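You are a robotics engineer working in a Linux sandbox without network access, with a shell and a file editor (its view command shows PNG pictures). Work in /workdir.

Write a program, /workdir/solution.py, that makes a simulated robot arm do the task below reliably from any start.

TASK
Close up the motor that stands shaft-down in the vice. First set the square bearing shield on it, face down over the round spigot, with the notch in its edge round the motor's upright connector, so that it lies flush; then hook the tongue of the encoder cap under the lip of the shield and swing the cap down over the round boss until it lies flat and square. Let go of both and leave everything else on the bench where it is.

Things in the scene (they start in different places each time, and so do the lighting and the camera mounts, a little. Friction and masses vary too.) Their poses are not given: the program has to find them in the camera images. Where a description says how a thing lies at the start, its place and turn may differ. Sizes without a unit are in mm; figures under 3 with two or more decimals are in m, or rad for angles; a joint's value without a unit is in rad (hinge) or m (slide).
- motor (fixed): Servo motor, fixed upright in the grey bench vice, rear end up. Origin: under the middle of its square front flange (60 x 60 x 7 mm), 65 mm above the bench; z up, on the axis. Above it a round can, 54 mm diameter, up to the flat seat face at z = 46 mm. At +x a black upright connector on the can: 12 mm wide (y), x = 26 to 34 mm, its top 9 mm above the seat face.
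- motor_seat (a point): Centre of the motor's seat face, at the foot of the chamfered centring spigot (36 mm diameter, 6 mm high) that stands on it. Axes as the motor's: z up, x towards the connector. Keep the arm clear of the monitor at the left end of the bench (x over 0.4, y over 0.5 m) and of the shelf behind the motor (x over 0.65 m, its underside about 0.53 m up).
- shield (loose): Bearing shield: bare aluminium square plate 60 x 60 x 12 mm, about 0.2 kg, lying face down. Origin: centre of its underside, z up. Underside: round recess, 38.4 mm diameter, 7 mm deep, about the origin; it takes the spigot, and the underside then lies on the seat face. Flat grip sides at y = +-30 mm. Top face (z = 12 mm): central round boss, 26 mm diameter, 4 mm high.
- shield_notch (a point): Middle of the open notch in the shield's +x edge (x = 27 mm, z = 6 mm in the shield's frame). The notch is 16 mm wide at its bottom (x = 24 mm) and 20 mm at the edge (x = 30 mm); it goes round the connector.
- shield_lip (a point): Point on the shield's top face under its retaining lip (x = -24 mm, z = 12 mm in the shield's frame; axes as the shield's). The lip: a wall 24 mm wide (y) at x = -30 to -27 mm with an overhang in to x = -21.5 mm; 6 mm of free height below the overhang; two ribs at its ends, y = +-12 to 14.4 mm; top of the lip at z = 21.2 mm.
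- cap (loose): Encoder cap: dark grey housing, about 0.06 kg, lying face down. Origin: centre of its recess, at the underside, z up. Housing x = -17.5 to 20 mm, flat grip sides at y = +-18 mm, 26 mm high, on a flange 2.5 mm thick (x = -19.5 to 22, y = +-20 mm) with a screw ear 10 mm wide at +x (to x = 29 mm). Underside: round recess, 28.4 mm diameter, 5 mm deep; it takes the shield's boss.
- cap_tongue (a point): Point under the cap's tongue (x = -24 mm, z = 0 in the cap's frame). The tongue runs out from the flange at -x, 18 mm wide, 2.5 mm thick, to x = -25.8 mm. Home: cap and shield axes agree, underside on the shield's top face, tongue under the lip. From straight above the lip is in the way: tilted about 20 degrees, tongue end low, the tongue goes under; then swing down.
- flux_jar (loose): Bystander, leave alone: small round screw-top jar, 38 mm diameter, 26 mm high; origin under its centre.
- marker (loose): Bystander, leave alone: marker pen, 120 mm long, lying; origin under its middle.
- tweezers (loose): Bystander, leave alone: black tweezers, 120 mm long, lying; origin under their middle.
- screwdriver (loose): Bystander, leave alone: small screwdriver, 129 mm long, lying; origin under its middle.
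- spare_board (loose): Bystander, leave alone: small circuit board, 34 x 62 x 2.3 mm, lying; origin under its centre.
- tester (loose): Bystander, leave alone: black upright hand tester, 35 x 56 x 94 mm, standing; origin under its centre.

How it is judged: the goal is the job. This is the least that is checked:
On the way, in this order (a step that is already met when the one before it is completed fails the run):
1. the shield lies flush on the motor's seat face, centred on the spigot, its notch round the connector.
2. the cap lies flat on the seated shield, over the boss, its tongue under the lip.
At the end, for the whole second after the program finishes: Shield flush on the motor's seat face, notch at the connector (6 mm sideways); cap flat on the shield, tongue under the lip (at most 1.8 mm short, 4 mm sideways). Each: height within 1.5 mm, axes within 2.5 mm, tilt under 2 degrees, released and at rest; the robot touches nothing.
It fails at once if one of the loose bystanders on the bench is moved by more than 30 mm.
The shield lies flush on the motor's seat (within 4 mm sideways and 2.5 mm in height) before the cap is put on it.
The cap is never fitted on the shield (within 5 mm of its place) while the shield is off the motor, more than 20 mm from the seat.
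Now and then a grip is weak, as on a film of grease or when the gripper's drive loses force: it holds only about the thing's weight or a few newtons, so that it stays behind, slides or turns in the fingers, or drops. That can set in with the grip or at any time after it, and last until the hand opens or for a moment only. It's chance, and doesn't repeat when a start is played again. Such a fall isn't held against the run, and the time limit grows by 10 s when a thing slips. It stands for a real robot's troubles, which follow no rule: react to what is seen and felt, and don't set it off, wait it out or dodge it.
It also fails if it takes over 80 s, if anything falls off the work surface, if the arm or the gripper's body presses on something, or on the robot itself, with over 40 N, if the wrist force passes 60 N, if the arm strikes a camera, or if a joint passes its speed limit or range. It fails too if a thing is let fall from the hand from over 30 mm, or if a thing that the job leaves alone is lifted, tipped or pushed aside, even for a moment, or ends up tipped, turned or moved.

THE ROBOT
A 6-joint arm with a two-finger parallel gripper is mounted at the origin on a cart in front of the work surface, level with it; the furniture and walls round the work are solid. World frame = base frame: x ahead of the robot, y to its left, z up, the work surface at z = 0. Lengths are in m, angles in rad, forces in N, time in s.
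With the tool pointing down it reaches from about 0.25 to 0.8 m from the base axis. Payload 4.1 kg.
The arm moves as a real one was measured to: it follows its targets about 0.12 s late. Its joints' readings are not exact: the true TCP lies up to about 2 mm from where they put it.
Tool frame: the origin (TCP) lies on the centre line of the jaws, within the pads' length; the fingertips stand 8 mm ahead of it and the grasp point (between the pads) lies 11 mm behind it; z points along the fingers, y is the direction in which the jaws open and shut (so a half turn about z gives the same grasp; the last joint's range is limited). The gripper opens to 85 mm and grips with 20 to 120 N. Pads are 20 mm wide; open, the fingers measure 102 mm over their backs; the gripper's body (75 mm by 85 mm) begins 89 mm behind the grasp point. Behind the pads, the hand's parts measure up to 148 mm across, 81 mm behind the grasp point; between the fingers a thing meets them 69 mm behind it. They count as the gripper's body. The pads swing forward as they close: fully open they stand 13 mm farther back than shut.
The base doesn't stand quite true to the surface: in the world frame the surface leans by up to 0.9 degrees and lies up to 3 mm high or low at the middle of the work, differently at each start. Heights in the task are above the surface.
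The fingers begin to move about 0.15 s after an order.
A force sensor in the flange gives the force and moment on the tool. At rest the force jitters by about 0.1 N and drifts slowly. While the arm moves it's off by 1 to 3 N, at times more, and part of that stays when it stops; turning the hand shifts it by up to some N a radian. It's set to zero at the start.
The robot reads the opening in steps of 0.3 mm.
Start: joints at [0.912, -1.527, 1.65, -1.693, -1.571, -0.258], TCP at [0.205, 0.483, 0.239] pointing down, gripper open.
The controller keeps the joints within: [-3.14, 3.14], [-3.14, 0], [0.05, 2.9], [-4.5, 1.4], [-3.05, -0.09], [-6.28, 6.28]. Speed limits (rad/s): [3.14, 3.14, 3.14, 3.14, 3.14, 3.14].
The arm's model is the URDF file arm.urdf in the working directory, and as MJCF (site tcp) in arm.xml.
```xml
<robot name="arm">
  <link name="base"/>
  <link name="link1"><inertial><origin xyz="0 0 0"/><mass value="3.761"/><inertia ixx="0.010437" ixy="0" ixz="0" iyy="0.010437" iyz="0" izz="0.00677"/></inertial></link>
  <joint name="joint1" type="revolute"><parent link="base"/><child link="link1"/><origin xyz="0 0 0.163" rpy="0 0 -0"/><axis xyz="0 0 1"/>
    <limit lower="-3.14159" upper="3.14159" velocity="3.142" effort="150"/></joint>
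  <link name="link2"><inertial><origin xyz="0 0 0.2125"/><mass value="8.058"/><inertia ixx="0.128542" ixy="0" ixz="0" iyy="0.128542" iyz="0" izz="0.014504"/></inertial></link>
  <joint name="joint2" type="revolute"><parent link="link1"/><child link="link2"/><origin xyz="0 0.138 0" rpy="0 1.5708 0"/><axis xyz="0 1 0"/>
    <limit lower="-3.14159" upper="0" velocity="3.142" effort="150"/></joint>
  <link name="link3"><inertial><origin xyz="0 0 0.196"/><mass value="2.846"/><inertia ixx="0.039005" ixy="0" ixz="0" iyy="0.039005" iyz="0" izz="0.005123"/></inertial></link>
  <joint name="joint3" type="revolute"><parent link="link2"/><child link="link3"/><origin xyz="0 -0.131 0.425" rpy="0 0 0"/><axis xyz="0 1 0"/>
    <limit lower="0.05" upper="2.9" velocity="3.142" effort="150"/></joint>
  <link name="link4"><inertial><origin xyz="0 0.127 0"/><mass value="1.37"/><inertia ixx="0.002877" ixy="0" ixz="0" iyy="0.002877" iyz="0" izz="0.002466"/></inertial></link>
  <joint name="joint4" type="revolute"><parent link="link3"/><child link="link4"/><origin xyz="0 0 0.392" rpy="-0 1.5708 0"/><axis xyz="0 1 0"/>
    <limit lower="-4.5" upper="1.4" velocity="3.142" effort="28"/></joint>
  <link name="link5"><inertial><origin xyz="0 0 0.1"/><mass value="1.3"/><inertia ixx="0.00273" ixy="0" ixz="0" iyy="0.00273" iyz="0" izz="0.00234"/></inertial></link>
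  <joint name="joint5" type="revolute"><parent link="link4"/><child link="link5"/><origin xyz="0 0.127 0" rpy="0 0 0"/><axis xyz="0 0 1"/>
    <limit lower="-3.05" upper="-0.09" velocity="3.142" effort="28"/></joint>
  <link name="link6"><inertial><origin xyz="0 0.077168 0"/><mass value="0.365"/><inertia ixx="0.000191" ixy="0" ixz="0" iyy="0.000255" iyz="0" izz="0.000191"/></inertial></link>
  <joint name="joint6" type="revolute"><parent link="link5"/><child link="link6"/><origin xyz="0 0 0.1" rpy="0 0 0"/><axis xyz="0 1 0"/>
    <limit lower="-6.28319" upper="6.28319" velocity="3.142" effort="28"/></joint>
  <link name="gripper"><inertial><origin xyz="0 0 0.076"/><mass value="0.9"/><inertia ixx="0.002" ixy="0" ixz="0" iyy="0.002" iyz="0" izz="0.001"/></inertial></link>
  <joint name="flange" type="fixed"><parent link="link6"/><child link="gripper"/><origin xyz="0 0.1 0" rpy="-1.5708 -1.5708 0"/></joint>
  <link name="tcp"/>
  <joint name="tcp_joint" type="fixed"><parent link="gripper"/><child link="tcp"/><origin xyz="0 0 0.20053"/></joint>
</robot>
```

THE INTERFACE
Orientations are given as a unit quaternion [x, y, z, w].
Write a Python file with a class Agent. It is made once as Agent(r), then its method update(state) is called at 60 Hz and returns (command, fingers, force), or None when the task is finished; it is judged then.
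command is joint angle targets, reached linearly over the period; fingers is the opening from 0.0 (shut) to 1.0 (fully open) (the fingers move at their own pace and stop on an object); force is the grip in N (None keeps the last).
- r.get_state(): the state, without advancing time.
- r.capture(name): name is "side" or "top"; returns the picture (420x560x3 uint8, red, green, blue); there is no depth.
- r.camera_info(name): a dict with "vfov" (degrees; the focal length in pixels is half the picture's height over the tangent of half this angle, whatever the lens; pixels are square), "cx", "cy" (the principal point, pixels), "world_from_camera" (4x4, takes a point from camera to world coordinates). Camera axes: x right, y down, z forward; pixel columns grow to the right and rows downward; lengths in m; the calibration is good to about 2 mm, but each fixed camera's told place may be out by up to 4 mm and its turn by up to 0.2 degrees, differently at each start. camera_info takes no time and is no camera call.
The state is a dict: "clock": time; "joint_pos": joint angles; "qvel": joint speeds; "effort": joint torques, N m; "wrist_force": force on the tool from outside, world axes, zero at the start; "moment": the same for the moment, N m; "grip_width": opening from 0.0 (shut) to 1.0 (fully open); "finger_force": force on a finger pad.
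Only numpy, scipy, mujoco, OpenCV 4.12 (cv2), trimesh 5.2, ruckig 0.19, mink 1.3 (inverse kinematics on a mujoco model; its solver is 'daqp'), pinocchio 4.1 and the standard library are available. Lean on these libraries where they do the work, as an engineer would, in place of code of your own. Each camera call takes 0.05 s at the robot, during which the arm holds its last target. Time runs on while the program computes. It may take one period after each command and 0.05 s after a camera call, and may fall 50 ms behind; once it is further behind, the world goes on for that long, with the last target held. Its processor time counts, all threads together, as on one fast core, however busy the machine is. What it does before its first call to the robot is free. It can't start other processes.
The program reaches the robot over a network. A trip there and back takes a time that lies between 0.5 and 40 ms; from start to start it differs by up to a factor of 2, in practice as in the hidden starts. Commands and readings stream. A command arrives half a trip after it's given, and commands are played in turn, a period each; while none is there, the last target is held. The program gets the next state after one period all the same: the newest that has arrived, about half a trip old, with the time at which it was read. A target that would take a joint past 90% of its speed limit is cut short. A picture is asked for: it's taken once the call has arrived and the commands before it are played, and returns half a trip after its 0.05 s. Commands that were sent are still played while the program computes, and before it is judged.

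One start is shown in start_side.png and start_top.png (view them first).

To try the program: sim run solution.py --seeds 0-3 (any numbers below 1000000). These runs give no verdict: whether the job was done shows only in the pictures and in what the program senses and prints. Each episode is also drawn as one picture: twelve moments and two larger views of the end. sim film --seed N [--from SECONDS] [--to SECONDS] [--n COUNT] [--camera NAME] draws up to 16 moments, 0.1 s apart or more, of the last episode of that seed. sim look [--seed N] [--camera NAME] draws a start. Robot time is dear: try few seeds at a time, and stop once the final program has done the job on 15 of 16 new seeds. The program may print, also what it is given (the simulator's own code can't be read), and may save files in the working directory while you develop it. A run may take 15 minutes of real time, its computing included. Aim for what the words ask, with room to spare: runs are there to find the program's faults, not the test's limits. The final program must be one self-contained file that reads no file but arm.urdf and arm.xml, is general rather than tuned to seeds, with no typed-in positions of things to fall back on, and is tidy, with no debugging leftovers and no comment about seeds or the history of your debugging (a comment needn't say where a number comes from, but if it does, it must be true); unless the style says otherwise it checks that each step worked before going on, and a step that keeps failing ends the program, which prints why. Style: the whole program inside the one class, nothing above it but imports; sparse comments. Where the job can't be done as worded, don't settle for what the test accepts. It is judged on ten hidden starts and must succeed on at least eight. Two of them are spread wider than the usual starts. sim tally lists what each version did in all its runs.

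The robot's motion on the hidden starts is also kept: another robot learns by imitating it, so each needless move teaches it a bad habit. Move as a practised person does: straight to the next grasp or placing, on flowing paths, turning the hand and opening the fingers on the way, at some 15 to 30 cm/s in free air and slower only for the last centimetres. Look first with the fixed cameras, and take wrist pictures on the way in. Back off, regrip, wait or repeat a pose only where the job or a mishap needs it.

```bash
cd /workdir; ls -la; cat arm.xml; sim --help; nproc
```

View /workdir/start_side.png

View /workdir/start_top.png

```text
total 708
drwxr-xr-x  3 agent agent   4096 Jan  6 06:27 .
drwxr-xr-x 23 root  root    4096 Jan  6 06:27 ..
-rw-r--r--  1 agent agent   2854 Jan  1  1970 arm.urdf
-rw-r--r--  1 agent agent   1909 Jan  1  1970 arm.xml
drwxr-xr-x  2 agent agent   4096 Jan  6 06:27 pics
-rw-r--r--  1 agent agent 403484 Jan  1  1970 start_side.png
-rw-r--r--  1 agent agent 297094 Jan  1  1970 start_top.png
<mujoco model="arm">
  <compiler angle="radian" eulerseq="XYZ"/>
  <worldbody>
    <body name="link1" pos="0 0 0.163" euler="0 0 -0">
      <joint name="joint1" axis="0 0 1" range="-3.14159 3.14159" armature="2.92"/>
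      <inertial pos="0 0 0" mass="3.761" fullinertia="0.010437 0.010437 0.00677 0 0 0"/>
      <body name="link2" pos="0 0.138 0" euler="0 1.5708 0">
        <joint name="joint2" axis="0 1 0" range="-3.14159 0" armature="2.92"/>
        <inertial pos="0 0 0.2125" mass="8.058" fullinertia="0.128542 0.128542 0.014504 0 0 0"/>
        <body name="link3" pos="0 -0.131 0.425" euler="0 0 0">
          <joint name="joint3" axis="0 1 0" range="0.05 2.9" armature="2.59"/>
          <inertial pos="0 0 0.196" mass="2.846" fullinertia="0.039005 0.039005 0.005123 0 0 0"/>
          <body name="link4" pos="0 0 0.392" euler="-0 1.5708 0">
            <joint name="joint4" axis="0 1 0" range="-4.5 1.4" armature="0.303"/>
            <inertial pos="0 0.127 0" mass="1.37" fullinertia="0.002877 0.002877 0.002466 0 0 0"/>
            <body name="link5" pos="0 0.127 0" euler="0 0 0">
              <joint name="joint5" axis="0 0 1" range="-3.05 -0.09" armature="0.298"/>
              <inertial pos="0 0 0.1" mass="1.3" fullinertia="0.00273 0.00273 0.00234 0 0 0"/>
              <body name="link6" pos="0 0 0.1" euler="0 0 0">
                <joint name="joint6" axis="0 1 0" range="-6.28319 6.28319" armature="0.292"/>
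                <inertial pos="0 0.077168 0" mass="0.365" fullinertia="0.000191 0.000255 0.000191 0 0 0"/>
                <body name="gripper" pos="0 0.1 0" euler="-1.5708 -1.5708 0">
                  <inertial pos="0 0 0.076" mass="0.9" diaginertia="0.002 0.002 0.001"/>
                  <site name="tcp" pos="0 0 0.20053"/>
                </body>
              </body>
            </body>
          </body>
        </body>
      </body>
    </body>
  </worldbody>
</mujoco>usage: sim [-h] {run,look,film,tally} ...

positional arguments:
  {run,look,film,tally}

options:
  -h, --help            show this help message and exit
4
```

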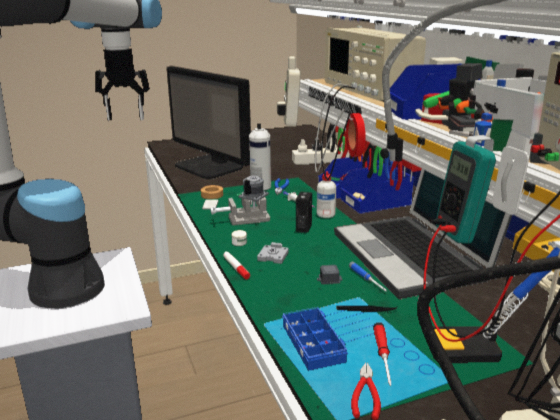

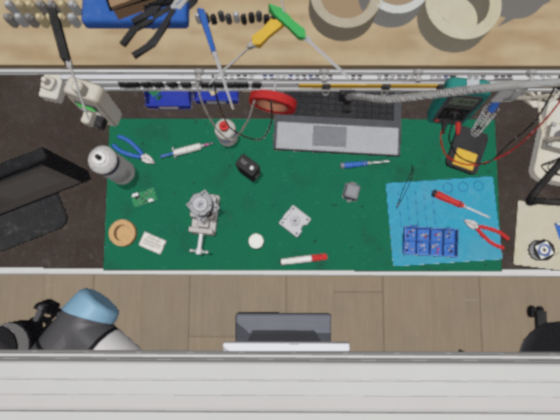

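```bash
cd /workdir; for c in run look film tally; do sim $c --help; done; ls pics; cat > grab.py <<'E'
import numpy as np, cv2, pickle, os, time
class Agent:
    def __init__(s, r):
        d={}
        for n in ('side','top'):
            d[n]=[r.capture(n) for _ in range(2)]; d[n+'_info']=r.camera_info(n)
        d['state']=r.get_state()
        print(d['side_info'],d['top_info'],d['state'])
        os.makedirs('/workdir/data',exist_ok=True)
        pickle.dump(d,open('/workdir/data/g_%d.pkl'%time.time_ns(),'wb'))
    def update(s,st): return None
E
sim run grab.py --seeds 0-1; ls pics data
```

```text
usage: sim run [-h] [--seeds SEEDS] [--film] program

positional arguments:
  program

options:
  -h, --help     show this help message and exit
  --seeds SEEDS
  --film
usage: sim look [-h] [--seed SEED] [--camera CAMERA]

options:
  -h, --help       show this help message and exit
  --seed SEED
  --camera CAMERA
usage: sim film [-h] [--seed SEED] [--from START] [--to STOP] [--n N]
                [--camera CAMERA]

options:
  -h, --help       show this help message and exit
  --seed SEED
  --from START
  --to STOP
  --n N
  --camera CAMERA
usage: sim tally [-h] [program]

positional arguments:
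  program

options:
  -h, --help  show this help message and exit
seed 0: ran (1.6 s)
  peaks (forces smoothed over 0.04 s; joint_speed as a share of its limit): {'wrist_N': 0.03, 'joint_speed': 0.0}
  printed:
    {'vfov': 41.90116784439368, 'cx': 277.5749652601388, 'cy': 202.93830988109673, 'world_from_camera': array([[ 0.93107523, -0.16053317,  0.32760955,  0.06359544],
           [-0.36405771, -0.35053819,  0.86289337, -1.10453301],
           [-0.02368335, -0.92268742, -0.38482077,  0.60108185],
           [ 0.        ,  0.        ,  0.        ,  1.        ]])} {'vfov': 42.26456318976981, 'cx': 273.71697149317225, 'cy': 201.28562774709013, 'world_from_camera': array([[ 0.00407323, -0.99292694,  0.11865704,  0.35256244],
           [-0.99997221, -0.00330354,  0.00668266,  0.04379008],
           [-0.0062434 , -0.11868097, -0.99291281,  1.39950692],
           [ 0.        ,  0.        ,  0.        ,  1.        ]])} {'clock': 0.2917, 'joint_pos': array([ 0.911904, -1.527108,  1.64958 , -1.693188, -1.570812, -0.258108]), 'qvel': array([-0.00186079, -0.00044488, -0.00044322, -0.00318348, -0.0001038 ,
           -0.00040684]), 'effort': array([-3.12461716e-02, -2.51601224e+01, -2.29346103e+01, -2.50528984e+00,
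           -3.40716358e-03,  3.70442568e-03]), 'wrist_force': array([ 0.20071436, -0.31392485, -0.14518053]), 'moment': array([0.01413435, 0.00077361, 0.00832084]), 'finger_force': 0.0, 'grip_width': 0.9990163934426229}
seed 1: ran (1.64 s)
  peaks (forces smoothed over 0.04 s; joint_speed as a share of its limit): {'wrist_N': 0.02, 'joint_speed': 0.0}
  printed:
    {'vfov': 41.90116784439368, 'cx': 277.5749652601388, 'cy': 202.93830988109673, 'world_from_camera': array([[ 0.93617291, -0.16760038,  0.30901521,  0.08884385],
           [-0.35091859, -0.39330304,  0.84980519, -1.09375465],
           [-0.02089106, -0.90400378, -0.42701374,  0.63670497],
           [ 0.        ,  0.        ,  0.        ,  1.        ]])} {'vfov': 42.26456318976981, 'cx': 273.71697149317225, 'cy': 201.28562774709013, 'world_from_camera': array([[-0.0192258 , -0.99645657,  0.08188212,  0.37177011],
           [-0.99978921,  0.01857057, -0.00875624,  0.04517404],
           [ 0.00720462, -0.08203321, -0.99660356,  1.39534587],
           [ 0.        ,  0.        ,  0.        ,  1.        ]])} {'clock': 0.325, 'joint_pos': array([ 0.911904, -1.527108,  1.649592, -1.693188, -1.570788, -0.258108]), 'qvel': array([-0.00038338,  0.00158674,  0.00093295,  0.00227554, -0.00060335,
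            0.00141729]), 'effort': array([-3.74893588e-01, -2.45463143e+01, -2.29900173e+01, -2.53588371e+00,
           -1.48841674e-02, -1.11525927e-03]), 'wrist_force': array([-0.03166481,  0.08738239, -0.03241859]), 'moment': array([-0.00488594,  0.00018012,  0.00362046]), 'finger_force': 0.0, 'grip_width': 0.9990163934426229}
2 run
data:
g_1799216896158961155.pkl
g_1799216896170701384.pkl

pics:
```

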